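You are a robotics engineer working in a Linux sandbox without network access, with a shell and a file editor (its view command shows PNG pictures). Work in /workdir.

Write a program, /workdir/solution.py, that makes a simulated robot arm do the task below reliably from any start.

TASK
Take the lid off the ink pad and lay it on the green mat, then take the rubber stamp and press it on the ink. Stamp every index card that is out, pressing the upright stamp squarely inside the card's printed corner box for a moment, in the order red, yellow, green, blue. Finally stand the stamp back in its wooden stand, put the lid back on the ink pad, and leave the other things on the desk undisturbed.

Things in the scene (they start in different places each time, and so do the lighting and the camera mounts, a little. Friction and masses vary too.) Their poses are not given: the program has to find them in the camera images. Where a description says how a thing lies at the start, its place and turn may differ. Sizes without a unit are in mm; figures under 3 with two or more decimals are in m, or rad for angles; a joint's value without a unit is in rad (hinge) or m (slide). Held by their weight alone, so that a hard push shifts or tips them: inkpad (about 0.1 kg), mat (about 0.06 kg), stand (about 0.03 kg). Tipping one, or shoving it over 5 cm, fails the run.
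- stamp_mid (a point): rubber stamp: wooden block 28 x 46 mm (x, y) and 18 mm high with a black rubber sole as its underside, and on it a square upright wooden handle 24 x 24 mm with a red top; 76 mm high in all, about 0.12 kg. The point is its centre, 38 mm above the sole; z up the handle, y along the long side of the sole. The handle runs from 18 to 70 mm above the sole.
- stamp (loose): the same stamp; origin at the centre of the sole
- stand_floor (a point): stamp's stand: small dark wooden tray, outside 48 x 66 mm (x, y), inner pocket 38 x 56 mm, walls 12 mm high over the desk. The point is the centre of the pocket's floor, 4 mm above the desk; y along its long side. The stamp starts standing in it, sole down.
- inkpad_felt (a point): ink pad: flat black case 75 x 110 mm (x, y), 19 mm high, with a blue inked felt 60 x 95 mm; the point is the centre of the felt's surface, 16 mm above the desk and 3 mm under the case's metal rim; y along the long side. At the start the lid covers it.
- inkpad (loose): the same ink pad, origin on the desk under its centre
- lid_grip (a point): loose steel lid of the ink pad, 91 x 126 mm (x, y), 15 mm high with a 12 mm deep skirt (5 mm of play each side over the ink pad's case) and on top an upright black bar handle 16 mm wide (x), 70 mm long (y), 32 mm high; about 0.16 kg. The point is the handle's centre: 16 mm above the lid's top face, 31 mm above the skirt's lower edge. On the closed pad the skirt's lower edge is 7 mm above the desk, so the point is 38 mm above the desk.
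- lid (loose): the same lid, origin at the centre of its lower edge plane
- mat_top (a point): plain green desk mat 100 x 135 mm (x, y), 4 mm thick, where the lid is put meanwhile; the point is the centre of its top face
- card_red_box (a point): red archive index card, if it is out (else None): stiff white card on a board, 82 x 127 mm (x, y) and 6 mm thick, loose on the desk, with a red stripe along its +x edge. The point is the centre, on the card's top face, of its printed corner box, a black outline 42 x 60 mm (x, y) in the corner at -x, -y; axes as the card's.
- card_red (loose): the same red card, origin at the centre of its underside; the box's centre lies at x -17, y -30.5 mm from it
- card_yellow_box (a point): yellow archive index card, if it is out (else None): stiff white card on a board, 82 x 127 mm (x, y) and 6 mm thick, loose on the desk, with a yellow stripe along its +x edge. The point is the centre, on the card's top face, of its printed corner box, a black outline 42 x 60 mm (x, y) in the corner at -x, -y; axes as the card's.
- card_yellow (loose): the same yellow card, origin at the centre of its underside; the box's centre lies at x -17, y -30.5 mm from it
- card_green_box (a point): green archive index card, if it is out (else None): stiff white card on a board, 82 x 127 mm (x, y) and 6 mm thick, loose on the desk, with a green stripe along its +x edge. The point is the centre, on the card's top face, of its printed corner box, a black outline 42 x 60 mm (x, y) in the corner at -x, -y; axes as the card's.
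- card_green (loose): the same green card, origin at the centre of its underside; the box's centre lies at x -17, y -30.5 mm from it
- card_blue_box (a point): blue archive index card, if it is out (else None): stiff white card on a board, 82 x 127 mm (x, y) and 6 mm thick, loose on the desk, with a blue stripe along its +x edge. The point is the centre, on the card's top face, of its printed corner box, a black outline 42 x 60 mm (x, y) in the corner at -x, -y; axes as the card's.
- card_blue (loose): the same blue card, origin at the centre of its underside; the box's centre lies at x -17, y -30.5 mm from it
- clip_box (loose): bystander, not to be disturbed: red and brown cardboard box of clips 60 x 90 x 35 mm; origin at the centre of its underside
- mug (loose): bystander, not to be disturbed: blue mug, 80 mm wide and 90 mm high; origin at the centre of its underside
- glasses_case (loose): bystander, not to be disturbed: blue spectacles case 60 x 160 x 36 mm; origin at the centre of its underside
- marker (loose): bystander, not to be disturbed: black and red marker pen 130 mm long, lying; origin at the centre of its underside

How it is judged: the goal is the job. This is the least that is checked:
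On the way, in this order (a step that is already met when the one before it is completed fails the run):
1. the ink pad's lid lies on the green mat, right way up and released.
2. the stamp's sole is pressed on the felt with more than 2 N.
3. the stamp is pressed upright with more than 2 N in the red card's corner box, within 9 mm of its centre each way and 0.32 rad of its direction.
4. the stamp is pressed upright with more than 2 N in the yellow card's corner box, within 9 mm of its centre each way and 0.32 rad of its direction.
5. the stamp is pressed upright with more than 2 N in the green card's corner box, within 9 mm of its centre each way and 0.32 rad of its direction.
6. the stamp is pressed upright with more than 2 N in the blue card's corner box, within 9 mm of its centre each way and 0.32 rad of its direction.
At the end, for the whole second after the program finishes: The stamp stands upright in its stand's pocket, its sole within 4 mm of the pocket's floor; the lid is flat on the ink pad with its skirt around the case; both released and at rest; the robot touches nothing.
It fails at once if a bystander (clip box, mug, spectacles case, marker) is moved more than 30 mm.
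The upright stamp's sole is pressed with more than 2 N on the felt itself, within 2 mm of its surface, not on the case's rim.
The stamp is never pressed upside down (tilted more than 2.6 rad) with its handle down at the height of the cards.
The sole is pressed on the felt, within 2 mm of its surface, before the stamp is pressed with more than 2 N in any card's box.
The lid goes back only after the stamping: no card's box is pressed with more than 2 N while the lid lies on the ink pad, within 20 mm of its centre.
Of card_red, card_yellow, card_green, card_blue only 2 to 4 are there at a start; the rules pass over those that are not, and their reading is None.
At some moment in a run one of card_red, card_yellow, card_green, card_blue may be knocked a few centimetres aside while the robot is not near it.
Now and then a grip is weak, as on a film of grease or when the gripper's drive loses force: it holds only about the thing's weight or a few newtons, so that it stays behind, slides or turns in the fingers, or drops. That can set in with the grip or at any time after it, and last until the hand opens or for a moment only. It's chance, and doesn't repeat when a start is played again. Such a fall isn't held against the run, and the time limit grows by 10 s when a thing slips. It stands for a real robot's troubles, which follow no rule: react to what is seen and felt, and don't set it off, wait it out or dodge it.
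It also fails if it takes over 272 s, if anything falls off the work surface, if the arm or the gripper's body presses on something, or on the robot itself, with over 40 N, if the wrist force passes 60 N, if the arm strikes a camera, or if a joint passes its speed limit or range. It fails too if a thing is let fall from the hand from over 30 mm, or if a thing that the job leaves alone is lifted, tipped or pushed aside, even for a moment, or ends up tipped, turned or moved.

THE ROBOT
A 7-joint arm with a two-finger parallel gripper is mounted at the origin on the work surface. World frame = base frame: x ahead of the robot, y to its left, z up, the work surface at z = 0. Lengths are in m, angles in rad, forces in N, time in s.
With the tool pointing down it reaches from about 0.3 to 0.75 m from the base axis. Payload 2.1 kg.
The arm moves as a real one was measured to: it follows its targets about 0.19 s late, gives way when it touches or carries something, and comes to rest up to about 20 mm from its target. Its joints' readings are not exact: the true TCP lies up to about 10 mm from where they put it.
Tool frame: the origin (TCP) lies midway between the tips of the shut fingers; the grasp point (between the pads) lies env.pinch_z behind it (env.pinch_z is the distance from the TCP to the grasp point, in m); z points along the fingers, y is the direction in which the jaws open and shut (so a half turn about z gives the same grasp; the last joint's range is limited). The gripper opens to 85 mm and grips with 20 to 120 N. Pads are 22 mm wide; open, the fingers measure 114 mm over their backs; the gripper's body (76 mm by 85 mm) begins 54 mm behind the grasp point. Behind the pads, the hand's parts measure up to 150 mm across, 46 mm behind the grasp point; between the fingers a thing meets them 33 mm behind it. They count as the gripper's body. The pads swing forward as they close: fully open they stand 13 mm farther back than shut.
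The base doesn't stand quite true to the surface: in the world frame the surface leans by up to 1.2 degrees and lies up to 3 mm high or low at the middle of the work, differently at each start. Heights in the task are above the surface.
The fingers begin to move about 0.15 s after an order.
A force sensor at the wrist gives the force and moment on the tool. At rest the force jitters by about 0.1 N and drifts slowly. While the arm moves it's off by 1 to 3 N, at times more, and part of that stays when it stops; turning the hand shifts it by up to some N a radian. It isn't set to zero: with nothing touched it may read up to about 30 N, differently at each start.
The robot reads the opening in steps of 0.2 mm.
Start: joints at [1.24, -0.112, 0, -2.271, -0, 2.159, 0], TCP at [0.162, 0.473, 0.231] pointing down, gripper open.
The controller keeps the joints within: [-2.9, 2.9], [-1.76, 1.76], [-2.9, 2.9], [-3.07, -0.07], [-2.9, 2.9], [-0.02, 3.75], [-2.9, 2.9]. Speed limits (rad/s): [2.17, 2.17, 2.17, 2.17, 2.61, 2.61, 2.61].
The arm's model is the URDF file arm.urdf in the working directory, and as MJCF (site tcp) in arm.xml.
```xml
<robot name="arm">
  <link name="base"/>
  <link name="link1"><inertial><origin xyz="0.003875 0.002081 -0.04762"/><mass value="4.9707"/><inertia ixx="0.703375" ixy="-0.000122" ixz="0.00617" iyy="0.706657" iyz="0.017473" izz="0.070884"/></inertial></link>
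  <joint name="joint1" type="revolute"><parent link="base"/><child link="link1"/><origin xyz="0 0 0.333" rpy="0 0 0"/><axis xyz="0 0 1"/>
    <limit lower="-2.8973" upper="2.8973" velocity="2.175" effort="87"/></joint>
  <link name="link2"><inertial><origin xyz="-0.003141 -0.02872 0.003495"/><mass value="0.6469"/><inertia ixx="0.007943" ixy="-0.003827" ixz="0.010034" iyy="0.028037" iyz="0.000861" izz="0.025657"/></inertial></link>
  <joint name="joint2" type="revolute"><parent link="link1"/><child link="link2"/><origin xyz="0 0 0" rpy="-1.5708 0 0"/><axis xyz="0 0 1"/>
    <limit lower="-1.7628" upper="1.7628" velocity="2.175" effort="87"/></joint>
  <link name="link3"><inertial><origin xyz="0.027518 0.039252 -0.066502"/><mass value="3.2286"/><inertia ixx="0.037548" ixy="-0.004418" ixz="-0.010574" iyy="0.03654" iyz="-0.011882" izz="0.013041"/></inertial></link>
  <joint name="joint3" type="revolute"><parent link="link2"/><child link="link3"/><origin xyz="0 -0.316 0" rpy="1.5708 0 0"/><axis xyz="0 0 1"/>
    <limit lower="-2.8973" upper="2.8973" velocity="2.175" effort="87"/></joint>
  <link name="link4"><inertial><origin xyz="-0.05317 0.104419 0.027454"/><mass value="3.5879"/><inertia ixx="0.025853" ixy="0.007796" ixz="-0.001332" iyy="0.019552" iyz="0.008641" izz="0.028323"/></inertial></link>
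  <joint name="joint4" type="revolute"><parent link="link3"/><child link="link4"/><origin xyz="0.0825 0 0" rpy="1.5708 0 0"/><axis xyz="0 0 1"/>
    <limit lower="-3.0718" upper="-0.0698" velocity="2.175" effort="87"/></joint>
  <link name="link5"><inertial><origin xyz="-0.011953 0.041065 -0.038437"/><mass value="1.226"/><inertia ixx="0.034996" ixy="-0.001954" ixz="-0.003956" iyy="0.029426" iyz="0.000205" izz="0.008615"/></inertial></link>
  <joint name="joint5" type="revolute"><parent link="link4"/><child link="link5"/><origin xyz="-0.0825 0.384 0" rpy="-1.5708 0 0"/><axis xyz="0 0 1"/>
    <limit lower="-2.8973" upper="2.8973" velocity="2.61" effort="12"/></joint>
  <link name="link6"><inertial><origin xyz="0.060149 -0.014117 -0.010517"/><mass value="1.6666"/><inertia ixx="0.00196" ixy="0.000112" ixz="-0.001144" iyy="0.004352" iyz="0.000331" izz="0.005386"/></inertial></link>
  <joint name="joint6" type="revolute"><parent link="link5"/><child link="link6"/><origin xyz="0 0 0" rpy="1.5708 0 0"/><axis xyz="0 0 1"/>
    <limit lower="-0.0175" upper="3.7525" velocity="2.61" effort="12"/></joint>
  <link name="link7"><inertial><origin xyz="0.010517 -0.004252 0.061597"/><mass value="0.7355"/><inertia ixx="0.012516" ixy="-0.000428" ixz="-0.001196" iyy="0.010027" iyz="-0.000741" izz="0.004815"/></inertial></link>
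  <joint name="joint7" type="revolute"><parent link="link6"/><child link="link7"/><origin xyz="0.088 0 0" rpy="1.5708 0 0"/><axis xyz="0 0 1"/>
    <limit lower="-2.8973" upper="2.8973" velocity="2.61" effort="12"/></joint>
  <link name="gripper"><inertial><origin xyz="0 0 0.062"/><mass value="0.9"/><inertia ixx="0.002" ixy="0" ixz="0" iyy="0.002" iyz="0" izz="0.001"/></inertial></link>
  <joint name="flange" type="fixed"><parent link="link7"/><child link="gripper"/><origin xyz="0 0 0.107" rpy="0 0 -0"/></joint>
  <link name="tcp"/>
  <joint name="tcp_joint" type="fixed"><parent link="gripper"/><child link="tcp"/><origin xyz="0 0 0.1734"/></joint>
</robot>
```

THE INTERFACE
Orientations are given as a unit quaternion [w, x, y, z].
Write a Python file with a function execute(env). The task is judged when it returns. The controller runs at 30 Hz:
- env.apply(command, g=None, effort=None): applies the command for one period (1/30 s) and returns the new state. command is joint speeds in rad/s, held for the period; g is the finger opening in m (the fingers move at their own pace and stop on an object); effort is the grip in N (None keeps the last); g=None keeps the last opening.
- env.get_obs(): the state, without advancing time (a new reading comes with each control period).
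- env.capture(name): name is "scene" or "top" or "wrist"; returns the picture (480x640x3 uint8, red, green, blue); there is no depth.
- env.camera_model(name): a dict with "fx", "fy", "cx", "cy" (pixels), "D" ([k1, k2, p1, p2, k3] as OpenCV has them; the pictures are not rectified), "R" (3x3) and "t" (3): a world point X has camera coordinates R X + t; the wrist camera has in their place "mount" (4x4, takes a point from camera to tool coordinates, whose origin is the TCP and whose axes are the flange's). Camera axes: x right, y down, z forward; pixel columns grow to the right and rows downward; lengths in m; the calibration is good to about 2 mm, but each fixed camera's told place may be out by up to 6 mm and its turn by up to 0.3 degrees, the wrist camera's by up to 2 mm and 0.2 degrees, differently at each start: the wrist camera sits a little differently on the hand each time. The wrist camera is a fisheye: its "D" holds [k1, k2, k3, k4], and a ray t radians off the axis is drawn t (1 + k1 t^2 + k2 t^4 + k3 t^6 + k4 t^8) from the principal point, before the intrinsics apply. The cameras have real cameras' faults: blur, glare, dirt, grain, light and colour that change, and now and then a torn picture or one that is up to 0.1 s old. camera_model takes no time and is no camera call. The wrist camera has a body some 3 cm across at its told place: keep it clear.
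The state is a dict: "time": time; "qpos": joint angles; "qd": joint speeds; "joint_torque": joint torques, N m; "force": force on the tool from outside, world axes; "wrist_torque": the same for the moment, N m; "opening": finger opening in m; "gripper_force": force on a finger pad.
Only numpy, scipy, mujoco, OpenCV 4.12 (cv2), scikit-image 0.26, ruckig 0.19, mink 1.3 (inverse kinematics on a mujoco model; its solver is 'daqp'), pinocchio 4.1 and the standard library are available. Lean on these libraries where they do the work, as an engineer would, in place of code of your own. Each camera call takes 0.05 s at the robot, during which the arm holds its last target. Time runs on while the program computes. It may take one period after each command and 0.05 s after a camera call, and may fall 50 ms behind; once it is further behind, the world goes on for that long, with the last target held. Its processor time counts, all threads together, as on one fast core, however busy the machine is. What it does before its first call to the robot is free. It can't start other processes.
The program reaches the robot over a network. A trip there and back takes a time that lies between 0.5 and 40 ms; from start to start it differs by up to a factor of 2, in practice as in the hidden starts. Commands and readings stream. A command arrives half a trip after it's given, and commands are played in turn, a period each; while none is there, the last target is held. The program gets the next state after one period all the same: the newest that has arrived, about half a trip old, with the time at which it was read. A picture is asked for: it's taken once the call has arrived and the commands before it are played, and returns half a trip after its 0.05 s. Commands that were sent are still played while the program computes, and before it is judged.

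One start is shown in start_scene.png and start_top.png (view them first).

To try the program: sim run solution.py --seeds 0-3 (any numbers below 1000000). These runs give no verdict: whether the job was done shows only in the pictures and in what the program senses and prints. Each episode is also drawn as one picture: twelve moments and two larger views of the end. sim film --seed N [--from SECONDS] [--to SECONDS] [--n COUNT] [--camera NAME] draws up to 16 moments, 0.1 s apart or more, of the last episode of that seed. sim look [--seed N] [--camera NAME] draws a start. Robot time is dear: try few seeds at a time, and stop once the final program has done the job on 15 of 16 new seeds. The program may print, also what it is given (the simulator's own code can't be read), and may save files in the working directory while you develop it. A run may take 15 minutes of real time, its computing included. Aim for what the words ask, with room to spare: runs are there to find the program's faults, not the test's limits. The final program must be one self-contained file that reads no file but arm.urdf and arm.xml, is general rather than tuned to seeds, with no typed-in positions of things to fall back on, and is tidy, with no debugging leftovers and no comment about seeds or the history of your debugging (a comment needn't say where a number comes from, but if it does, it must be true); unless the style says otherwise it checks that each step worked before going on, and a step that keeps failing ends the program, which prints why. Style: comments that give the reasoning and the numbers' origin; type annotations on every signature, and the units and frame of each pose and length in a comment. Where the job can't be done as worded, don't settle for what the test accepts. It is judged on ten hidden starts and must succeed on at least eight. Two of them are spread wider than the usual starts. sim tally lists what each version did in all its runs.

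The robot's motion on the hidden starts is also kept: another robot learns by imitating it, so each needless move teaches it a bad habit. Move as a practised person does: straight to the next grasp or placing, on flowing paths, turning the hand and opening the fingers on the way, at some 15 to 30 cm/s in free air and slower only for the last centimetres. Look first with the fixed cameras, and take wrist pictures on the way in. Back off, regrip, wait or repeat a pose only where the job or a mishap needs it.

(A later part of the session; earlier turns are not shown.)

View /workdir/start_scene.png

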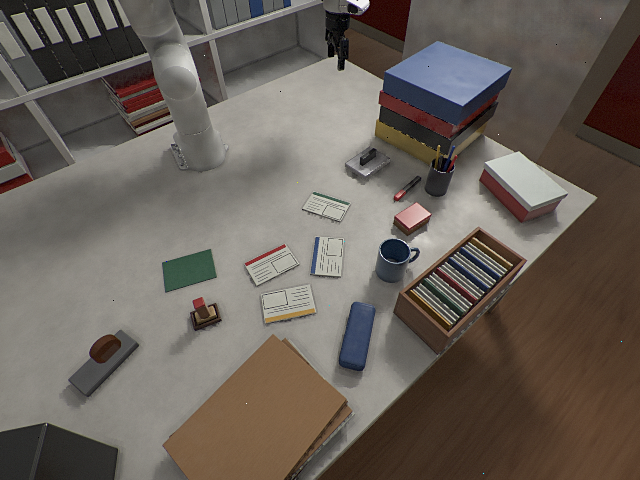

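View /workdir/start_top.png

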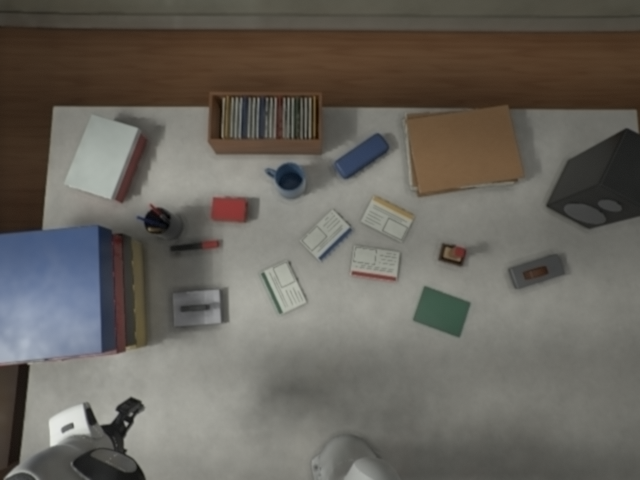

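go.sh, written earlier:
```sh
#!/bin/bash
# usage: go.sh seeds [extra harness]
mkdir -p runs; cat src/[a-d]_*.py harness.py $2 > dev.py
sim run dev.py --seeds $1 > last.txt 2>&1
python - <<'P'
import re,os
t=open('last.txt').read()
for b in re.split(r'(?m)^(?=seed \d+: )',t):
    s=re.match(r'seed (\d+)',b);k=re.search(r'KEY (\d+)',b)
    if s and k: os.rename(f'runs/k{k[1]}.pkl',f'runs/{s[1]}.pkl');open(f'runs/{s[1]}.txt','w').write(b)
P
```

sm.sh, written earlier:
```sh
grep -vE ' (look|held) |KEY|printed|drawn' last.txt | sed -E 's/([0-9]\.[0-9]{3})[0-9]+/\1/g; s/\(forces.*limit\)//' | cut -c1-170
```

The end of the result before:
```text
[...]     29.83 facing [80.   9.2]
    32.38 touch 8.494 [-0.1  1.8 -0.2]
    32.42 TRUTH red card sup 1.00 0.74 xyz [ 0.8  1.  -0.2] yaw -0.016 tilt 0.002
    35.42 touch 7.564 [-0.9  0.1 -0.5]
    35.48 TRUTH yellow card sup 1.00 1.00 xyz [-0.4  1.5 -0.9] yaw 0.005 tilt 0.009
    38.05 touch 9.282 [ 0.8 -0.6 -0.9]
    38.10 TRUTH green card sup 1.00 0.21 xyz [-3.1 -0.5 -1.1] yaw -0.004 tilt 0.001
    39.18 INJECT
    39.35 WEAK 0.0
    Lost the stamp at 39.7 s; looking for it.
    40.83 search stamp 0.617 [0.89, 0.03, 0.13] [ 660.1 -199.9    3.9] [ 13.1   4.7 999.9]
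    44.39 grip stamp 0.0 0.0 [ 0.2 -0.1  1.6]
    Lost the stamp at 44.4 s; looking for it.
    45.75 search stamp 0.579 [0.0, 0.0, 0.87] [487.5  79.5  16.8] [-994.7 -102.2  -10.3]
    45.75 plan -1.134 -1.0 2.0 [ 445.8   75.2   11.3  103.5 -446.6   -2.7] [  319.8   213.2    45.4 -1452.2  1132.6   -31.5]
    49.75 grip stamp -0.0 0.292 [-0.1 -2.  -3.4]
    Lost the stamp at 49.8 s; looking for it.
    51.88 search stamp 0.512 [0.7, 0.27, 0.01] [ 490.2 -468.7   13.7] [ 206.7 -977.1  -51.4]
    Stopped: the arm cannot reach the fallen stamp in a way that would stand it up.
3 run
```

```bash
cd /workdir && wc -l src/*.py && cat src/a_head.py src/b_vision.py
```

```bash
cd /workdir && cat src/c_arm.py
```

```bash
cd /workdir && head -c 29000 src/d_job.py
```

```bash
cd /workdir && tail -c +29001 src/d_job.py; cat harness.py go.sh sm.sh x_d2.py an.py ed.py
```

```text
   91 src/a_head.py
  485 src/b_vision.py
  214 src/c_arm.py
  749 src/d_job.py
 1539 total
"""Ink a rubber stamp, stamp the index cards that are out, and tidy up again.

The fixed cameras find the things to about a centimetre. The joint readings are no better than
that, so each grasp and placing is corrected on the way in, by fitting an edge model of the
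thing to wrist pictures. Heights are settled by touch.

Conventions: lengths in m, angles in rad, forces in N, time in s. A pose is a 4x4 matrix that
takes the thing's own coordinates to the world (base) frame, unless its comment names another
frame. The shape tables alone are in mm, as the task gives them.
"""
from __future__ import annotations

from collections import deque
from contextlib import suppress
from dataclasses import dataclass, field, replace
from functools import cache, partial
from itertools import combinations, product
from typing import Any, Callable, Iterable, Sequence

import cv2
import mink
import mujoco
import numpy as np
import ruckig
from scipy import fft
from scipy.spatial.transform import Rotation

Array = np.ndarray
MM = 1e-3
UP = np.array([0.0, 0.0, 1.0])
cv2.setNumThreads(1)  # Processor time counts over all threads, so more of them gain nothing.


class JobFailed(Exception):
    """A step kept failing; the message says which and why."""


# ------------------------------------------------------------------------------------ geometry

def pose_at(xyz: Sequence[float] = (0, 0, 0), yaw: float = 0.0) -> Array:
    """Pose at xyz (m), turned by yaw (rad) about z, in the frame xyz is given in."""
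    c, s = np.cos(yaw), np.sin(yaw)
    return np.array([[c, -s, 0, xyz[0]], [s, c, 0, xyz[1]], [0, 0, 1, xyz[2]], [0, 0, 0, 1.0]])


def turn(axis: str, angle: float) -> Array:
    """Pose that only turns, by angle (rad) about its own axis 'x', 'y' or 'z'."""
    pose = np.eye(4)
    pose[:3, :3] = Rotation.from_euler(axis, angle).as_matrix()
    return pose


def transform(pose: Array, points: Array) -> Array:
    """Points (..., 3; m) taken from the pose's own frame to its parent frame."""
    return points @ pose[:3, :3].T + pose[:3, 3]


def nudged(pose: Array, step: Array) -> Array:
    """Pose shifted by step[:3] (m) and turned about its origin by step[3:] (rad), parent axes."""
    out = pose.copy()
    out[:3, :3] = cv2.Rodrigues(np.asarray(step[3:], float))[0] @ pose[:3, :3]
    out[:3, 3] += step[:3]
    return out


def difference(pose: Array, base: Array) -> Array:
    """The step (m, rad) for which nudged(base, step) is pose."""
    return np.r_[pose[:3, 3] - base[:3, 3],
                 Rotation.from_matrix(pose[:3, :3] @ base[:3, :3].T).as_rotvec()]


def yaw_of(pose: Array) -> float:
    """Heading (rad) of the pose's x axis about the parent's z."""
    return float(np.arctan2(pose[1, 0], pose[0, 0]))


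def tilt_of(pose: Array) -> float:
    """Angle (rad) between the pose's z axis and the parent's."""
    return float(np.arccos(np.clip(pose[2, 2], -1, 1)))


def norm(vector: Array) -> float:
    """Length of a vector, in its own unit."""
    return float(np.linalg.norm(vector))


def unit(vectors: Array) -> Array:
    """Vectors (..., n) scaled to length 1."""
    return vectors / (np.linalg.norm(vectors, axis=-1, keepdims=True) + 1e-12)


# -------------------------------------------------------------------------------------- shapes

# How a part differs from whatever lies around it, as weights on (red, green, blue). The colour
# weights sum to zero, so that shadows give no response. Steel may be lighter or darker.
DARK = (-0.33, -0.33, -0.33)
EITHER = (0.0, 0.0, 0.0)
WOOD = (1.0, 0.0, -1.0)
DIM_WOOD = (0.5, -0.2, -0.9)  # Wood that may be in the hand's shadow, against something paler.
# In the order of stamping. Each colour's weights give about zero for the other three.
COLOURS = {"red": (1.1, -1.4, 0.3), "yellow": (0.0, 1.2, -1.2),
           "green": (-1.6, 2.1, -0.5), "blue": (-0.2, -1.2, 1.4)}


@dataclass
class Part:
    """A box of one material; its limits are in mm in the thing's frame."""
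    x: tuple[float, float]
    y: tuple[float, float]
    z: tuple[float, float]
    contrast: tuple[float, float, float] = EITHER
    rounding: float = 0.0  # Radius of its edges, mm.
    sought: bool = True  # If not, it only hides what lies behind it.


class Shape:
    """A thing as boxes and printed lines, with sample points (m, own frame) along their edges."""

    def __init__(self, parts: Sequence[Part], lines: Sequence[Sequence[float]] = (),
                 spacing: float = 4.0) -> None:
        """Each line is (x0, y0, x1, y1, z); lines and spacing are in mm in the thing's frame."""
        self.low = np.array([[p.x[0], p.y[0], p.z[0]] for p in parts]) * MM
        self.high = np.array([[p.x[1], p.y[1], p.z[1]] for p in parts]) * MM
        self.contrasts = np.array([p.contrast for p in parts] + [DARK], np.float32)
        self.roundings = np.array([p.rounding for p in parts] + [0.0]) * MM
        eye, edges = np.eye(3), []
        for index, part in enumerate(parts):
            limits = np.array([part.x, part.y, part.z], float)
            for (a, b), side_a, side_b in product(combinations(range(3), 2), (0, 1), (0, 1)):
                ends = limits.T.copy()
                ends[:, a], ends[:, b] = limits[a, side_a], limits[b, side_b]
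                if part.sought:
                    edges.append((ends, eye[a] * (2 * side_a - 1), eye[b] * (2 * side_b - 1), index))
        for x0, y0, x1, y1, z in lines:
            edges.append((np.array([[x0, y0, z], [x1, y1, z]], float), UP, UP, -1))
        rows = []
        for (start, end), face_a, face_b, index in edges:
            length = norm(end - start)
            if length < 7:  # Too short to tell from its corners.
                continue
            count = int(np.clip(length / spacing, 4, 14))
            along = (end - start) / length
            for s in np.linspace(2.5, length - 2.5, count):
                rows.append(np.r_[(start + s * along) * MM, along, face_a, face_b, index])
        table = np.array(rows)
        self.points, self.tangents, self.face_a, self.face_b = np.split(table[:, :12], 4, axis=1)
        self.part = table[:, 12].astype(int)  # -1 marks a printed line.


def crossings(low: Array, high: Array, eye: Array, points: Array) -> Array:
    """Where the ray from eye through each point first meets each box, as a share of the way to
    the point (points x boxes; inf for a miss). All are in m in one frame."""
    inverse = 1 / (points - eye + 1e-12)[:, None]
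    a, b = (low - eye) * inverse, (high - eye) * inverse
    enter, leave = np.minimum(a, b).max(2), np.maximum(a, b).min(2)
    return np.where((enter < leave) & (leave > 0), enter, np.inf)


# Sizes are the task's. The cards' stripe and ruled lines and the rounding of edges were measured
# in wrist pictures.
CARD_LINES = [(-37.3, -59.8, -37.3, -1.2, 6), (3.3, -59.8, 3.3, -1.2, 6),
              (-37.3, -59.8, 3.3, -59.8, 6), (-37.3, -1.2, 3.3, -1.2, 6),
              (-33.5, 25, -33.5, 53, 6), (-24.5, 10, -24.5, 53, 6), (-14.5, 15, -14.5, 53, 6),
              (-4.5, 10, -4.5, 53, 6), (9.3, -37, 9.3, 51, 6), (15.3, -51, 15.3, 51, 6)]
CARDS = {name: Shape([Part((28, 40), (-61.5, 61.5), (5.9, 6), colour)], CARD_LINES, 5)
         for name, colour in COLOURS.items()}
MAT = Shape([Part((-50, 50), (-67.5, 67.5), (0, 4), COLOURS["green"])])
LID_PLATE = Part((-44.8, 44.8), (-62.3, 62.3), (0, 15))  # Its rounded edge shows 0.7 mm inside.
LID = Shape([LID_PLATE, Part((-8, 8), (-35, 35), (15, 47), DARK, 2)])
# From close by, the handle's foot merges with its reflection in the steel; only its top is sharp.
LID_CLOSE = Shape([LID_PLATE, Part((-7.5, 7.5), (-34.5, 34.5), (46.4, 46.5), DARK),
                   Part((-7.5, 7.5), (-34.5, 34.5), (15, 46), sought=False)])
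PAD = Shape([Part((-37.5, 37.5), (-55, 55), (0, 19), DARK, 2)])
STAND = Shape([Part((-24, 24), (-33, 33), (0, 12), DARK, 1)], spacing=3)
STAMP_CAP = Part((-12, 12), (-12, 12), (70, 76), COLOURS["red"], 2)
STAMP_BASE = Part((-14, 14), (-23, 23), (0, 18), DIM_WOOD, 1.5)
STAMP_HANDLE = Part((-12, 12), (-12, 12), (18, 70), DIM_WOOD, 2)
STAMP = Shape([STAMP_BASE, STAMP_HANDLE, STAMP_CAP], spacing=3)
STAMP_BLOCK = Shape([STAMP_BASE, replace(STAMP_HANDLE, sought=False)], spacing=1.5)  # Shows which way it faces.
# The stamp with the stand around it, in the stamp's frame: its sole is 4 mm above the desk.
PARKED_STAMP = Shape([Part((-24, 24), (-33, 33), (-4, 8), DARK, 1), STAMP_CAP,
                      Part((-14, 14), (-23, 23), (8, 18), WOOD, 2),
                      replace(STAMP_HANDLE, contrast=WOOD, sought=False)], spacing=3)

# Where one thing belongs on another: the pose of the first in the frame of the second (m).
LID_ON_PAD, LID_ON_MAT = pose_at((0, 0, 0.007)), pose_at((0, 0, 0.004))
STAMP_IN_STAND, STAMP_ON_FELT = pose_at((0, 0, 0.004)), pose_at((0, 0, 0.016))
STAMP_IN_BOX = pose_at((-0.017, -0.0305, 0.006))


# ------------------------------------------------------------------------------------ pictures

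@dataclass
class View:
    """A picture and the camera that took it."""
    image: Array  # float32, red, green, blue
    model: dict[str, Any]  # As env.camera_model gives it.
    pose: Array  # The camera's, in the world frame.
    # Boxes that block the view: (pose in the camera's frame, low and high corners in m).
    screens: list[tuple[Array, Array, Array]] = field(default_factory=list)

    def project(self, points: Array) -> Array:
        """Pixels (..., 2) of points (..., 3; m, world frame)."""
        # Written out because OpenCV's own functions also fill in Jacobians, which is far slower.
        x, y, z = np.moveaxis((points - self.pose[:3, 3]) @ self.pose[:3, :3], -1, 0)
        k = self.model["D"]
        if "mount" in self.model:
            radius = np.hypot(x, y) + 1e-12
            angle = np.arctan2(radius, z)
            a2 = angle * angle
            scale = angle * (1 + a2 * (k[0] + a2 * (k[1] + a2 * (k[2] + a2 * k[3])))) / radius
            u, v = x * scale, y * scale
        else:
            x, y = x / z, y / z
            r2 = np.minimum(x * x + y * y, 2.0)  # The polynomial folds back outside the picture.
            scale = 1 + r2 * (k[0] + r2 * (k[1] + r2 * k[4]))
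            u = x * scale + 2 * k[2] * x * y + k[3] * (r2 + 2 * x * x)
            v = y * scale + 2 * k[3] * x * y + k[2] * (r2 + 2 * y * y)
        m = self.model
        return np.stack([m["fx"] * u + m["cx"], m["fy"] * v + m["cy"]], -1).astype(np.float32)

    def sample(self, pixels: Array) -> Array:
        """Colours (rows, columns, 3) at pixels (rows, columns, 2)."""
        return cv2.remap(self.image, pixels.astype(np.float32), None, cv2.INTER_LINEAR,
                         borderMode=cv2.BORDER_REPLICATE)


@dataclass
class Outline:
    """The edge samples of a shape that a view should show."""
    points: Array  # m, the thing's frame
    tangents: Array  # Along the edge, the thing's frame.
    outward: Array  # Away from the part, the thing's frame.
    contrast: Array  # Colour weights.
    part: Array  # Index of the part; -1 for a printed line.


def outline(shape: Shape, pose: Array, view: View) -> Outline:
    """The visible edges of a shape at pose (world frame)."""
    eye = transform(np.linalg.inv(pose), view.pose[:3, 3])
    sight = unit(eye - shape.points)
    facing_a, facing_b = (sight * shape.face_a).sum(1), (sight * shape.face_b).sum(1)
    contrast, is_line = shape.contrasts[shape.part], shape.part < 0
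    # A part's silhouette always shows. Between two of its faces only steel shows an edge.
    keep = (facing_a * facing_b < 0) | ((facing_a > 0) & (is_line | ~contrast.any(1)))
    outward = unit(np.cross(shape.tangents, sight))
    corner = shape.face_a + shape.face_b
    outward *= np.where((outward * corner).sum(1) < 0, -1, 1)[:, None]
    points = shape.points + shape.roundings[shape.part, None] * (outward - corner)
    keep = np.flatnonzero(keep)
    # Just outside the edge, no other part may be in front, nor a part of the same colour behind.
    hits = crossings(shape.low, shape.high, eye, points[keep] + 1.5 * MM * outward[keep])
    alike = (shape.contrasts[None, :-1] == contrast[keep, None]).all(2) & contrast[keep].any(1)[:, None]
    hidden = (hits < 0.985) | (alike & np.isfinite(hits))
    keep = keep[~hidden.any(1) | is_line[keep]]
    world = transform(pose, points[keep])
    pixels = view.project(world)
    clear = (np.abs(pixels - (320, 240)) < (312, 232)).all(1)
    if "mount" in view.model:  # The fisheye's rim is black.
        clear &= np.linalg.norm(pixels - (320, 240), axis=1) < 310
    for screen, low, high in view.screens:
        back = np.linalg.inv(view.pose @ screen)
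        clear &= crossings(low, high, transform(back, view.pose[:3, 3]), transform(back, world)).min(1) > 1
    keep = keep[clear]
    return Outline(points[keep], shape.tangents[keep], outward[keep], contrast[keep], shape.part[keep])


def edge_profiles(edges: Outline, pose: Array, view: View, reach: int) -> tuple[Array, Array, Array]:
    """Look across each edge sample, reach pixels to either side, with the thing at pose (world).

    Returns how strongly the expected edge shows at each offset, as a share of the brightness
    there; the pixels by which the sample moves across its edge per unit of a nudge; and whether
    the picture is all black or all white there, so that no edge could show."""
    world = transform(pose, edges.points)
    pixels = view.project(world[:, None] + np.vstack([np.zeros(3), np.eye(3) * MM]))
    slope = (pixels[:, 1:] - pixels[:, :1]) / MM
    along = unit(np.einsum("nk,nkp->np", edges.tangents @ pose[:3, :3].T, slope))
    across = along[:, ::-1] * (1, -1)
    gain = np.einsum("nkp,np->nk", slope, across)
    sign = np.where((gain * (edges.outward @ pose[:3, :3].T)).sum(1) < 0, -1, 1)[:, None]
    across, gain = across * sign, gain * sign
    line = pixels[:, :1] + np.arange(-reach - 2, reach + 3)[None, :, None] * across[:, None]
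    colour = sum(view.sample(line + s * along[:, None]) for s in (-1.2, 0, 1.2)) / 3
    grey = colour.mean(2)
    step = colour[:, 1:-3] - colour[:, 3:-1]
    response = np.einsum("ntc,nc->nt", step, edges.contrast)
    steel = ~edges.contrast.any(1)
    response[steel] = np.abs(step[steel]).mean(2)
    dip = np.minimum(grey[:, :-4], grey[:, 4:]) - grey[:, 2:-2]
    response[edges.part < 0] = 1.5 * dip[edges.part < 0]  # Thin lines are fainter than steps.
    brightness = cv2.dilate(grey, np.ones((1, 9), np.uint8))[:, 2:-2] + 10
    blank = (colour.max((1, 2)) < 4) | (colour.min((1, 2)) > 245)
    return response / brightness, np.hstack([gain, np.cross(world - pose[:3, 3], gain)]), blank


@dataclass
class Fit:
    """Where a picture shows a thing."""
    pose: Array  # World frame.
    support: float  # Share of the expected edges that were found.
    information: Array  # Inverse covariance of a nudge (m, rad; world axes), from the edges alone.
    evidence: float = 0.0  # How many samples found their edge.
< truncated lines 308-320 >
...arange(len(merit)) * merit.shape[1]
    centres = np.zeros((1, 6))
    # Each round scatters guesses more tightly about the best ones of the last, on sharper edges.
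    for share, blur, count in ((1.0, 2.0, 1200), (0.3, 1.2, 600), (0.1, 0.7, 300)):
        guesses = centres[np.arange(count) % len(centres)] + SCATTER[:count] * spread * share
        guesses[:len(centres)] = centres
        cells = np.clip(guesses @ jacobian.T + reach + 0.5, 0, 2 * reach).astype(np.intp)
        smooth = cv2.GaussianBlur(merit, (9, 1), blur)
        score = smooth.ravel()[cells + rows].mean(1) - 0.005 * ((guesses / spread) ** 2).sum(1)
        centres = guesses[np.argsort(-score)[:8]]
    return centres[0]


def fit_shape(shape: Shape, guess: Array, view: View, spread: Array) -> Fit:
    """Fit a shape to a view, from a guessed pose (world frame) that is off by about spread
    (m, rad; world axes)."""
    pose, missed = guess, Fit(guess, 0.0, np.zeros((6, 6)))
    for share in (1.0, 0.35):
        edges = outline(shape, pose, view)
        if len(edges.points) < 20:
            return missed
        pixels_per_m = view.model["fx"] / norm(pose[:3, 3] - view.pose[:3, 3])
        reach = int(np.clip(3 * share * (spread[:3].max() + 0.04 * spread[3:].max()) * pixels_per_m, 5, 50))
        pose = nudged(pose, search_nudge(*edge_profiles(edges, pose, view, reach)[:2], spread * share))
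    edges = outline(shape, pose, view)
    if len(edges.points) < 20:
        return missed
    # Robust Gauss-Newton on the distance from each sample to its edge's peak.
    rows, prior = np.arange(len(edges.points)), np.diag(spread ** -2.0)
    for tolerance in (2.0, 1.2, 1.0):
        response, jacobian, blank = edge_profiles(edges, pose, view, 4)
        peak = (response[:, 1:-1] * np.exp(-0.5 * (np.arange(-3, 4) / 3.0) ** 2)).argmax(1) + 1
        before, top, after = (response[rows, peak + s] for s in (-1, 0, 1))
        offset = peak - 4 + np.clip(0.5 * (after - before) / np.maximum(2 * top - before - after, 1e-6), -1, 1)
        # Neighbouring samples err alike, so each counts as if it were good to only 2 pixels.
        weight = np.clip(top / (2 * FAINT), 0, 1) ** 2 / (1 + (offset / tolerance) ** 2) ** 2 / 2.0 ** 2
        information = jacobian.T @ (weight[:, None] * jacobian)
        pull = jacobian.T @ (weight * offset) - prior @ difference(pose, guess)
        pose = nudged(pose, np.linalg.solve(information + prior, pull))
    # A thing slid along its length still fits its long edges, and a card of another colour its
    # lines, so each direction and each part is counted apart and the worst one decides.
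    found = np.clip(top / FAINT - 0.5, 0, 1) * (np.abs(offset) < 1.5)
    crosswise = np.abs(edges.tangents[:, 0]) > 0.5
    parts = [(edges.part == index) & ~blank for index in range(len(shape.low))]
    groups = [crosswise & ~blank, ~crosswise & ~blank] + [part for part in parts if part.sum() >= 12]
    support = min(found[group].sum() / max(group.sum(), 8) for group in groups)
    return Fit(pose, float(support), information, float(found.sum()))


# ------------------------------------------------------------------- finding things on the desk

class Grid:
    """A square-celled map of part of the desk; rows run along world x and columns along y."""

    def __init__(self, centre: Sequence[float], shape: tuple[int, int]) -> None:
        """centre is (x, y) in m in the world frame; shape counts its cells."""
        self.shape = shape
        axes = [middle + (np.arange(count) - count / 2) * CELL for middle, count in zip(centre, shape)]
        self.xy = np.stack(np.meshgrid(*axes, indexing="ij"), -1).astype(np.float32)
        radius = np.linalg.norm(self.xy, axis=2)
        self.in_reach = (radius > 0.26) & (radius < 0.80)  # The arm's 0.3 to 0.75, with margin.

    def pixels(self, view: View, height: float) -> Array:
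        """Where each cell, at a height (m, world frame), lies in a view."""
        return view.project(np.dstack([self.xy, np.full(self.shape, height, np.float32)]))


def against_desk(view: View) -> Array:
    """The picture divided by the bare desk's colour, so that the desk reads (1, 1, 1) throughout."""
    small = cv2.resize(view.image, None, fx=0.125, fy=0.125, interpolation=cv2.INTER_AREA) + 4
    grey = small.mean(2)
    bare = (grey > np.median(grey)) & (np.ptp(small, axis=2) < 0.3 * grey)
    tint = np.median(small[bare] / grey[bare, None], axis=0).astype(np.float32) if bare.any() else 1.0
    # Closing fills in things up to some 100 pixels across and leaves the lighting.
    light = cv2.blur(cv2.morphologyEx(grey, cv2.MORPH_CLOSE, np.ones((13, 13), np.uint8)), (3, 3))
    light = cv2.resize(light, view.image.shape[1::-1])
    return (cv2.GaussianBlur(view.image, (0, 0), 0.7) + 4) / tint / light[..., None]


@dataclass(frozen=True)
class Patch:
    """A level rectangle, centred on the place sought, that stands out from its border."""
    contrast: tuple[float, float, float]
    size: tuple[float, float]  # mm, along the thing's x and y
    border: float = 9.0  # mm


CELL = 0.004  # m; side of a grid's cells, about what a fixed camera resolves.
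YAWS = np.arange(18) * np.pi / 18  # rad; the turns at which a patch is tried.
STRIPE = {name: Patch(colour, (12, 123), 14) for name, colour in COLOURS.items()}
MAT_FACE = Patch(COLOURS["green"], (100, 135))
LID_BAR, LID_FACE = Patch(DARK, (18, 70), 16), Patch(EITHER, (91, 126))
STAND_FACE, STAMP_TOP = Patch(DARK, (48, 66)), Patch(COLOURS["red"], (24, 24))
STAMP_SIDE = Patch(WOOD, (26, 70))
MUG_MOUTH = Patch(COLOURS["blue"], (66, 66), 16)


@cache
def patch_filters(patch: Patch, shape: tuple[int, int]) -> Array:
    """Spectra of the filters that match a patch at each of YAWS, for a grid of that shape."""
    half, step = np.array(patch.size) / 2, CELL / MM
    x, y = np.meshgrid(*(fft.fftfreq(n, 1 / n) * step for n in shape), indexing="ij")
    kernels = []
    for c, s in zip(np.cos(YAWS), np.sin(YAWS)):
        past_x, past_y = np.abs(c * x + s * y) - half[0], np.abs(c * y - s * x) - half[1]
        outside = np.maximum(past_x, past_y)
        if patch.contrast == EITHER:  # Its long sides less its short sides.
            rim = np.clip(1 - np.abs(outside) / 6, 0, 1)
            plus, minus = rim * (past_x > past_y), rim * (past_x < past_y)
        else:  # Its inside less its border.
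            plus, minus = np.clip(0.5 - outside / step, 0, 1), (outside > 2.5) & (outside < patch.border + 2.5)
        kernels.append(plus / plus.sum() - minus / minus.sum())
    return fft.rfft2(np.float32(kernels))


def patch_scores(patch: Patch, layer: Array) -> Array:
    """How well (0 to 1) the patch matches at each of YAWS and each cell of a survey's layer."""
    red, green, blue = cv2.split(layer)
    grey = (red + green + blue) / 3
    if patch.contrast == EITHER:
        # With no known colour, go by the direction of edges, as a doubled angle.
        gx, gy = cv2.Sobel(grey, -1, 0, 1), cv2.Sobel(grey, -1, 1, 0)
        power = gx * gx + gy * gy + 0.05
        doubled = np.float32(2 * YAWS)[:, None, None]
        spectrum = (np.cos(doubled) * fft.rfft2((gx * gx - gy * gy) / power)
                    + np.sin(doubled) * fft.rfft2(2 * gx * gy / power))
    else:
        if patch.contrast == DARK:
            cue = -0.6 * np.log(np.maximum(np.maximum(red, green), blue).clip(0.05, 1))
        else:
            cue = np.clip(3 * (layer @ np.float32(patch.contrast)) / (grey + 0.3), 0, 1)
        # The top-hat takes out whatever is much broader than the patch.
        broad = np.ones((int((min(patch.size) + 36) * MM / CELL) | 1,) * 2, np.uint8)
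        spectrum = fft.rfft2(cv2.morphologyEx(cue, cv2.MORPH_TOPHAT, broad))
    return fft.irfft2(spectrum * patch_filters(patch, grey.shape), grey.shape).clip(0, 1)


class Survey:
    """Pictures laid flat on a grid, in which things are sought by their coloured patches."""

    def __init__(self, views: Sequence[View], grid: Grid) -> None:
        self.views, self.grid = views, grid
        self.relative = [against_desk(view) for view in views]
        self.layers: dict[float, list[Array]] = {}

    def layer(self, height: float) -> list[Array]:
        """Each view's colours on the grid, for things at a height (m) above the desk."""
        if height not in self.layers:
            self.layers[height] = [
                cv2.remap(image, self.grid.pixels(view, height), None, cv2.INTER_LINEAR, borderValue=(1, 1, 1))
                for view, image in zip(self.views, self.relative)]
        return self.layers[height]

    def candidates(self, patches: dict[Patch, float], count: int, share: float = 0.5) -> list[Array]:
        """The likeliest places (poses at z = 0, world frame) for patches that lie one above the
        other, each at its height (m). None scores less than that share of the best."""
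        scores = 0.0
        for index in range(len(self.views)):
            seen = np.prod([patch_scores(patch, self.layer(height)[index])
                            for patch, height in patches.items()], 0) ** (1 / len(patches))
            # Two cameras disagree by up to 15 mm, so each one's peaks are given broad shoulders.
            scores += np.array([0.3 * s + 0.7 * cv2.dilate(s, np.ones((5, 5), np.uint8)) for s in seen])
        best, found = scores.max(0) * self.grid.in_reach / len(self.views), []
        floor = max(share * best.max(), 0.05)
        while len(found) < count and best.max() > floor:
            row, column = np.unravel_index(best.argmax(), best.shape)
            found.append(pose_at((*self.grid.xy[row, column], 0), YAWS[scores[:, row, column].argmax()]))
            cv2.circle(best, (int(column), int(row)), int(0.04 / CELL), 0, -1)
        return found

    def best_fit(self, shape: Shape, guesses: Iterable[Array], spread: Array, enough: float = 0.75) -> Fit:
        """The guessed pose (world frame) that fits best, averaged over the views that show it."""
        best = Fit(np.eye(4), 0.0, np.zeros((6, 6)))
        for guess in guesses:
            fits = [fit_shape(shape, guess, view, spread) for view in self.views]
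            supports = np.array([fit.support for fit in fits])
            support = float(supports.max() + supports.mean()) / 2
            if support > best.support:
                steps = [difference(fit.pose, guess) for fit in fits]
                pose = nudged(guess, np.average(steps, axis=0, weights=supports ** 4))
                best = Fit(pose, support, sum(fit.information for fit in fits), each=fits)
            if best.support > enough:
                break
        return best

    def bare_desk(self) -> Array:
        """Distance (m) from each cell to the nearest thing that the first view shows."""
        colours = self.layer(0.0)[0]
        bare = (colours.min(2) > 0.72) & (np.ptp(colours, axis=2) < 0.12)
        return cv2.distanceTransform(np.uint8(bare), cv2.DIST_L2, 3) * CELL

    def paper_share(self, card: Array) -> float:
        """How much of a card at that pose (world frame) would look like white paper."""
        points = transform(card, np.dstack([*np.mgrid[-30:20:8, -50:51:10], np.full((7, 11), 6)]) * MM)
        colours = np.array([cv2.remap(image, view.project(points), None, cv2.INTER_LINEAR)
                            for view, image in zip(self.views, self.relative)])
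        return float(((colours.min(-1) > 0.4) & (np.ptp(colours, axis=-1) < 0.2 * colours.max(-1))).mean())


ON_DESK = np.array([0.007, 0.007, 0.002, 0.005, 0.005, 0.06])  # Spread of a guess (m, rad).
FALLEN = np.array([0.007, 0.007, 0.005, 0.06, 0.06, 0.12])  # The same for a thing that was dropped.
DESK = Grid((0.5, 0.0), (180, 320))  # All that the arm reaches ahead of its base.


def find_card(survey: Survey, colour: str) -> Fit:
    """A card is sought by its stripe, which lies 34 mm to one side or the other of its centre."""
    guesses = [place @ turn("z", yaw) @ pose_at((-0.034, 0, 0))
               for place in survey.candidates({STRIPE[colour]: 0.006}, 4) for yaw in (0, np.pi)]
    return survey.best_fit(CARDS[colour], [g for g in guesses if survey.paper_share(g) > 0.6], ON_DESK)


def find_mat(survey: Survey) -> Fit:
    """The mat is the one large green patch."""
    return survey.best_fit(MAT, survey.candidates({MAT_FACE: 0.004}, 2), ON_DESK)


def find_lid(survey: Survey) -> Fit:
    """The lid is an outline with a black bar amid it, its lower edge 0 to 7 mm above the desk."""
    places = survey.candidates({LID_BAR: 0.044, LID_FACE: 0.019}, 5)
    return survey.best_fit(LID, [place @ LID_ON_PAD for place in places], ON_DESK)


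def find_parked_stamp(survey: Survey) -> Fit:
    """The stamp in its stand is a red patch over a dark one, too stubby to show its yaw well."""
    guesses = [place @ STAMP_IN_STAND @ turn("z", yaw)
               for place in survey.candidates({STAND_FACE: 0.010, STAMP_TOP: 0.078}, 2)
               for yaw in (0, 0.25, -0.25, 0.5, -0.5, np.pi / 2)]
    return survey.best_fit(PARKED_STAMP, guesses, ON_DESK)


def find_fallen_stamp(survey: Survey) -> Fit:
    """A dropped stamp stands or lies on a side; lying, it rests on its block and its handle's end."""
    guesses = [place @ pose_at((0, 0, 0.004), yaw) for place in survey.candidates({STAMP_TOP: 0.080}, 3, 0.3)
               for yaw in np.arange(6) * np.pi / 6]
    for place in survey.candidates({STAMP_SIDE: 0.022}, 6, 0.3):
        for yaw, (spin, half_block) in product((0, np.pi), ((np.pi / 2, 0.014), (0, 0.023))):
            droop = (half_block - 0.012) / 0.058  # 58 mm from the block to the handle's end.
            guesses.append(place @ pose_at((0, 0, 0.014 + 0.038 * droop), yaw) @ turn("x", np.pi / 2 + droop)
                           @ pose_at((0, 0, -0.038), spin))
    return survey.best_fit(STAMP, guesses, FALLEN, enough=0.9)


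def find_fallen_lid(survey: Survey) -> Fit:
    """A dropped lid may lie askew on something."""
    places = survey.candidates({LID_BAR: 0.044, LID_FACE: 0.019}, 6, 0.3)
    return survey.best_fit(LID, [place @ LID_ON_PAD for place in places], FALLEN)


def agreed_poses(fits: Sequence[Fit]) -> list[Array]:
    """Poses (world frame, as the top camera has it) of things fitted in the top and scene views.

    The two cameras disagree by up to 15 mm, but smoothly across the desk. With that taken out
    before averaging, the things' places relative to one another are good to a few mm."""
    top, scene = (np.array([fit.each[index].pose[:2, 3] for fit in fits]) for index in (0, 1))
    trust = np.array([[view.support for view in fit.each] for fit in fits]) ** 2 + 1e-4
    basis = np.c_[np.ones(len(top)), top - top.mean(0)]
    weighted = basis.T * trust.min(1)
    trend = basis @ np.linalg.solve(weighted @ basis + np.diag([1e-3, 0.01, 0.01]), weighted @ (scene - top))
    places = top + (scene - trend - top) * (trust[:, 1] / trust.sum(1))[:, None]
    return [pose_at((*place, 0), yaw_of(fit.pose)) for place, fit in zip(places, fits)]
```

```text
# ----------------------------------------------------------------------------------------- arm

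PERIOD = 1 / 30
POINT_DOWN = turn("x", np.pi)
JOINT_SPEEDS = 0.9 * np.array([2.17] * 4 + [2.61] * 3)  # rad/s; the limits, with margin.
READY = np.array([0, 0.2, 0, -2.1, 0, 2.3, 0])  # rad; an elbow-up posture for the IK to lean to.
CRUISE, CLIMB, TURN_RATE = 0.28, 0.20, 1.5  # m/s across, m/s up or down, rad/s.

# The joints are softly sprung to their targets and have dry friction. These figures come from
# tuning on a model fitted to recorded moves. A joint's target runs ahead of its path by:
LEAD = np.array([0.055, 0.115, 0.055, 0.115, 0.11, 0.11, 0.08])  # s times its speed,
PUSH = np.array([0.011, 0.012, 0.011, 0.010, 0.002, 0.002, 0.002])  # s^2 times its acceleration,
STICTION = np.array([0.0035, 0.007, 0.0035, 0.008, 0.006, 0.012, 0.009])  # and rad to break away.
STIFFEN, DAMP, SETTLE = 0.9, 0.045, 2.0  # Feedback gains: 1, s and 1/s.
DEAD_TIME = 0.11  # s by which the arm follows its path; feedback does not fight this.
PICTURE_AGE = 0.055  # s from a picture to the reading after it; measured by passing over a card.


def coordinates(tool: Array, near_yaw: float) -> Array:
    """A tool pose (world frame) as x, y, z (m), yaw, pitch, roll (rad); the angles are zero when it
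    points down with its x axis ahead, and the yaw is within half a turn of near_yaw."""
    yaw, pitch, roll = Rotation.from_matrix((tool @ POINT_DOWN)[:3, :3]).as_euler("ZYX")
    return np.r_[tool[:3, 3], near_yaw + (yaw - near_yaw + np.pi) % (2 * np.pi) - np.pi, pitch, roll]


def tool_pose(values: Array) -> Array:
    """The tool pose (world frame) that has those coordinates."""
    pose = pose_at(values[:3])
    pose[:3, :3] = Rotation.from_euler("ZYX", values[3:]).as_matrix()
    return pose @ POINT_DOWN


class Kinematics:
    """Forward and inverse kinematics of the TCP."""

    def __init__(self) -> None:
        self.model = mujoco.MjModel.from_xml_path("arm.xml")
        self.configuration = mink.Configuration(self.model)
        self.reach = mink.FrameTask("tcp", "site", position_cost=1.0, orientation_cost=0.5)
        # The spare joint is settled by keeping joint 3 near zero, so a pose always gets the same
        # joint angles, and with them the same error: what was picked up goes back where it was.
        self.posture = mink.PostureTask(self.model, cost=np.array([0, 0, 0.01, 0, 0, 0, 0]), gain=0.2)
        self.posture.set_target(READY)
        self.limits = [mink.ConfigurationLimit(self.model, min_distance_from_limits=0.06)]

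    def forward(self, joints: Array) -> Array:
        """Tool pose (world frame) at joint angles (rad)."""
        self.configuration.update(joints)
        return self.configuration.get_transform_frame_to_world("tcp", "site").as_matrix()

    def jacobian(self, joints: Array) -> Array:
        """The TCP's nudge (m, rad; world axes) per rad of each joint, at joint angles (rad)."""
        self.configuration.update(joints)
        jacobian = np.zeros((6, 7))
        mujoco.mj_jacSite(self.model, self.configuration.data, jacobian[:3], jacobian[3:], self.model.site("tcp").id)
        return jacobian

    def inverse(self, tool: Array, joints: Array, steps: int = 2) -> Array:
        """Joint angles (rad) near those given for a tool pose (world frame)."""
        self.configuration.update(joints)
        self.reach.set_target(mink.SE3.from_matrix(tool))
        for _ in range(steps):
            move = mink.solve_ik(self.configuration, [self.reach, self.posture], 1.0, "daqp",
                                 damping=1e-5, limits=self.limits)
            self.configuration.integrate_inplace(move, 1.0)
        return self.configuration.q.copy()

    def can_follow(self, path: Sequence[Array], joints: Array) -> bool:
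        """Whether the arm, from those joint angles (rad), can pass through a list of tool
        coordinates without reaching a limit or swinging a joint about."""
        for start, end in zip(path, path[1:]):
            for values in np.linspace(start, end, 9)[1:]:
                tool, before = tool_pose(values), joints
                joints = self.inverse(tool, joints, 5)
                if norm(difference(self.forward(joints), tool)) > 0.002 or np.abs(joints - before).max() > 0.8:
                    return False
        return bool(joints[3] < -0.6)  # Nor may the elbow end up nearly straight.


class Glide:
    """Jerk-limited motion of some coordinates towards a target that may change at any time."""

    def __init__(self, position: Array, acceleration: Sequence[float]) -> None:
        """position is in m or rad, acceleration in the same per s^2."""
        count = len(position)
        self.planner, self.path = ruckig.Ruckig(count), ruckig.Trajectory(count)
        self.state = ruckig.InputParameter(count)
        self.state.max_acceleration = list(acceleration)
        self.state.max_jerk = [6 * a for a in acceleration]
        self.halt(position)

    def halt(self, position: Array) -> None:
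        """Start afresh, at rest at position (m or rad)."""
        self.state.current_position = list(position)
        self.state.current_velocity = self.state.current_acceleration = [0.0] * len(position)

    def advance(self, target: Array, speeds: Sequence[float], duration: float, as_speed: bool = False) -> Array:
        """Position (m or rad) after a duration (s); as_speed makes the target a velocity."""
        state = self.state
        state.control_interface = ruckig.ControlInterface.Velocity if as_speed else ruckig.ControlInterface.Position
        state.target_position = list(target)
        state.target_velocity = list(target * as_speed)
        state.max_velocity = list(speeds)
        # Phase synchronisation gives straight lines, but rounding can defeat it near the target.
        for state.synchronization in (ruckig.Synchronization.Phase, ruckig.Synchronization.No):
            with suppress(ruckig.RuckigError):
                self.planner.calculate(state, self.path)
                state.current_position, state.current_velocity, state.current_acceleration = (
                    np.round(self.path.at_time(duration), 10).tolist())
                break
        else:
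            self.halt(np.array(state.current_position) + duration * np.array(state.current_velocity))
        return np.array(state.current_position)


class Arm:
    """Steers the TCP along smooth paths, works the fingers and takes pictures."""

    def __init__(self, env: Any, kinematics: Kinematics) -> None:
        self.env, self.kinematics = env, kinematics
        self.obs = env.get_obs()
        self.wrist = env.camera_model("wrist")
        joints = np.array(self.obs["qpos"])
        self.aim = coordinates(kinematics.forward(joints), joints[0] - joints[6])  # Where it should be.
        self.across = Glide(self.aim[[0, 1, 3, 4, 5]], [0.55, 0.55, 3.0, 2.0, 2.0])
        self.vertical = Glide(self.aim[2:3], [0.6])
        self.target = self.aim.copy()
        self.clock = self.obs["time"]  # How far the path has been played.
        self.plan = deque([(self.clock, joints, np.zeros(7))], 10)  # Its last times, angles and speeds.
        self.sent, self.trim = joints.copy(), np.zeros(7)  # The controller's target; integral term.
        self.forces = deque([self.obs["force"][2]], 9)  # Recent upward force, N.
        self.opening, self.effort = 0.085, 60.0  # Orders to the fingers, m and N.

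    @property
    def tool(self) -> Array:
        """Tool pose (world frame) by the joint readings."""
        return self.kinematics.forward(self.obs["qpos"])

    def step(self, target: Array, sink: float | None = None, touching: bool = False,
             ahead: float = 0.0, climb: float = CLIMB) -> None:
        """Move for one period towards target (tool coordinates), at most at climb (m/s) vertically.

        With sink, go down at that speed (m/s) whatever the target's height. ahead (s) runs the
        path on into a coming pause."""
        # Going by the clock makes up for the time that pictures take.
        until = self.obs["time"] + PERIOD + ahead
        duration = float(np.clip(until - self.clock, PERIOD / 2, 3 * PERIOD))
        self.clock, self.target = until, target.copy()
        heading = np.abs(unit(target[:2] - self.aim[:2])).max()
        speeds = [CRUISE * max(heading, 0.7)] * 2 + [TURN_RATE, 0.8, 0.8]
        self.aim[[0, 1, 3, 4, 5]] = self.across.advance(target[[0, 1, 3, 4, 5]], speeds, duration)
        height = target[2:3] if sink is None else np.array([-sink])
        self.aim[2] = self.vertical.advance(height, [climb], duration, sink is not None)[0]

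        _, last_joints, last_speed = self.plan[-1]
        joints = self.kinematics.inverse(tool_pose(self.aim), last_joints)
        speed = (joints - last_joints) / duration
        acceleration = np.clip((speed - last_speed) / duration, -5, 5)
        self.plan.append((until, joints, speed))
        times, *history = zip(*self.plan)
        due_joints, due_speed = ([np.interp(self.obs["time"] - DEAD_TIME, times, column) for column in np.transpose(rows)]
                                 for rows in history)
        error = due_joints - self.obs["qpos"]
        if not touching and np.abs(speed).max() < 0.25:
            self.trim = np.clip(self.trim + SETTLE * PERIOD * np.clip(error, -0.004, 0.004), -0.03, 0.03)
        wanted = (joints + LEAD * speed + PUSH * acceleration
                  + STICTION * np.tanh((speed + 0.02 * acceleration) / 0.02)
                  + STIFFEN * np.clip(error, -0.06, 0.06) + DAMP * (due_speed - self.obs["qd"]) + self.trim)
        wanted = np.clip(wanted, *(self.kinematics.model.jnt_range + (0.03, -0.03)).T)
        command = np.clip((wanted - self.sent) / PERIOD, -JOINT_SPEEDS, JOINT_SPEEDS)
        self.sent += command * PERIOD
        self.obs = self.env.apply(command, self.opening, self.effort)
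        self.forces.append(self.obs["force"][2])

    def stop_at(self, height: float) -> None:
        """Break off vertical motion and hold that height (m, by the readings)."""
        self.aim[2] = self.target[2] = height
        self.vertical.halt(self.aim[2:3])
        # The path starts afresh, or the jump would be fed forward as a speed.
        time, joints, _ = self.plan[-1]
        self.plan.clear()
        self.plan.append((time, self.kinematics.inverse(tool_pose(self.aim), joints), np.zeros(7)))

    def fixed_view(self, name: str) -> View:
        """A picture from the 'top' or the 'scene' camera."""
        model, world_to_camera = self.env.camera_model(name), np.eye(4)
        world_to_camera[:3, :3], world_to_camera[:3, 3] = model["R"], model["t"]
        view = View(np.float32(self.env.capture(name)), model, np.linalg.inv(world_to_camera))
        self.obs = self.env.get_obs()
        return view

    def wrist_picture(self) -> tuple[Array, Array, Array]:
        """A wrist picture, with the joint readings (rad) and speeds (rad/s) at that moment."""
        # The target stands still during the call, so half of the gap is made up beforehand.
        self.step(self.target, ahead=PICTURE_AGE / 2)
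        before, image = self.obs, np.float32(self.env.capture("wrist"))
        self.obs = self.env.get_obs()
        speed = (self.obs["qpos"] - before["qpos"]) / max(self.obs["time"] - before["time"], PERIOD)
        return image, self.obs["qpos"] - PICTURE_AGE * speed, speed


def hand_boxes(opening: float) -> tuple[Array, Array]:
    """Low and high corners (m, tool frame) of boxes that cover the hand at an opening (m)."""
    half = opening / 2 / MM
    boxes = [((-38, -45, -200), (38, 45, -104)), ((-18, -65, -130), (18, 65, -82))]
    for side in (-1, 1):
        for x, inner, outer, z in ((12, half - 1, half + 10, (-45, 0)), (9, half, half + 17, (-45, -14)),
                                   (20, half - 2, half + 12, (-85, -48)), (15, half, half + 40, (-85, -45))):
            y = sorted((side * inner, side * outer))
            boxes.append(((-x, y[0], z[0]), (x, y[1], z[1])))
    low, high = np.moveaxis(np.array(boxes) * MM, 1, 0)
    return low, high
```

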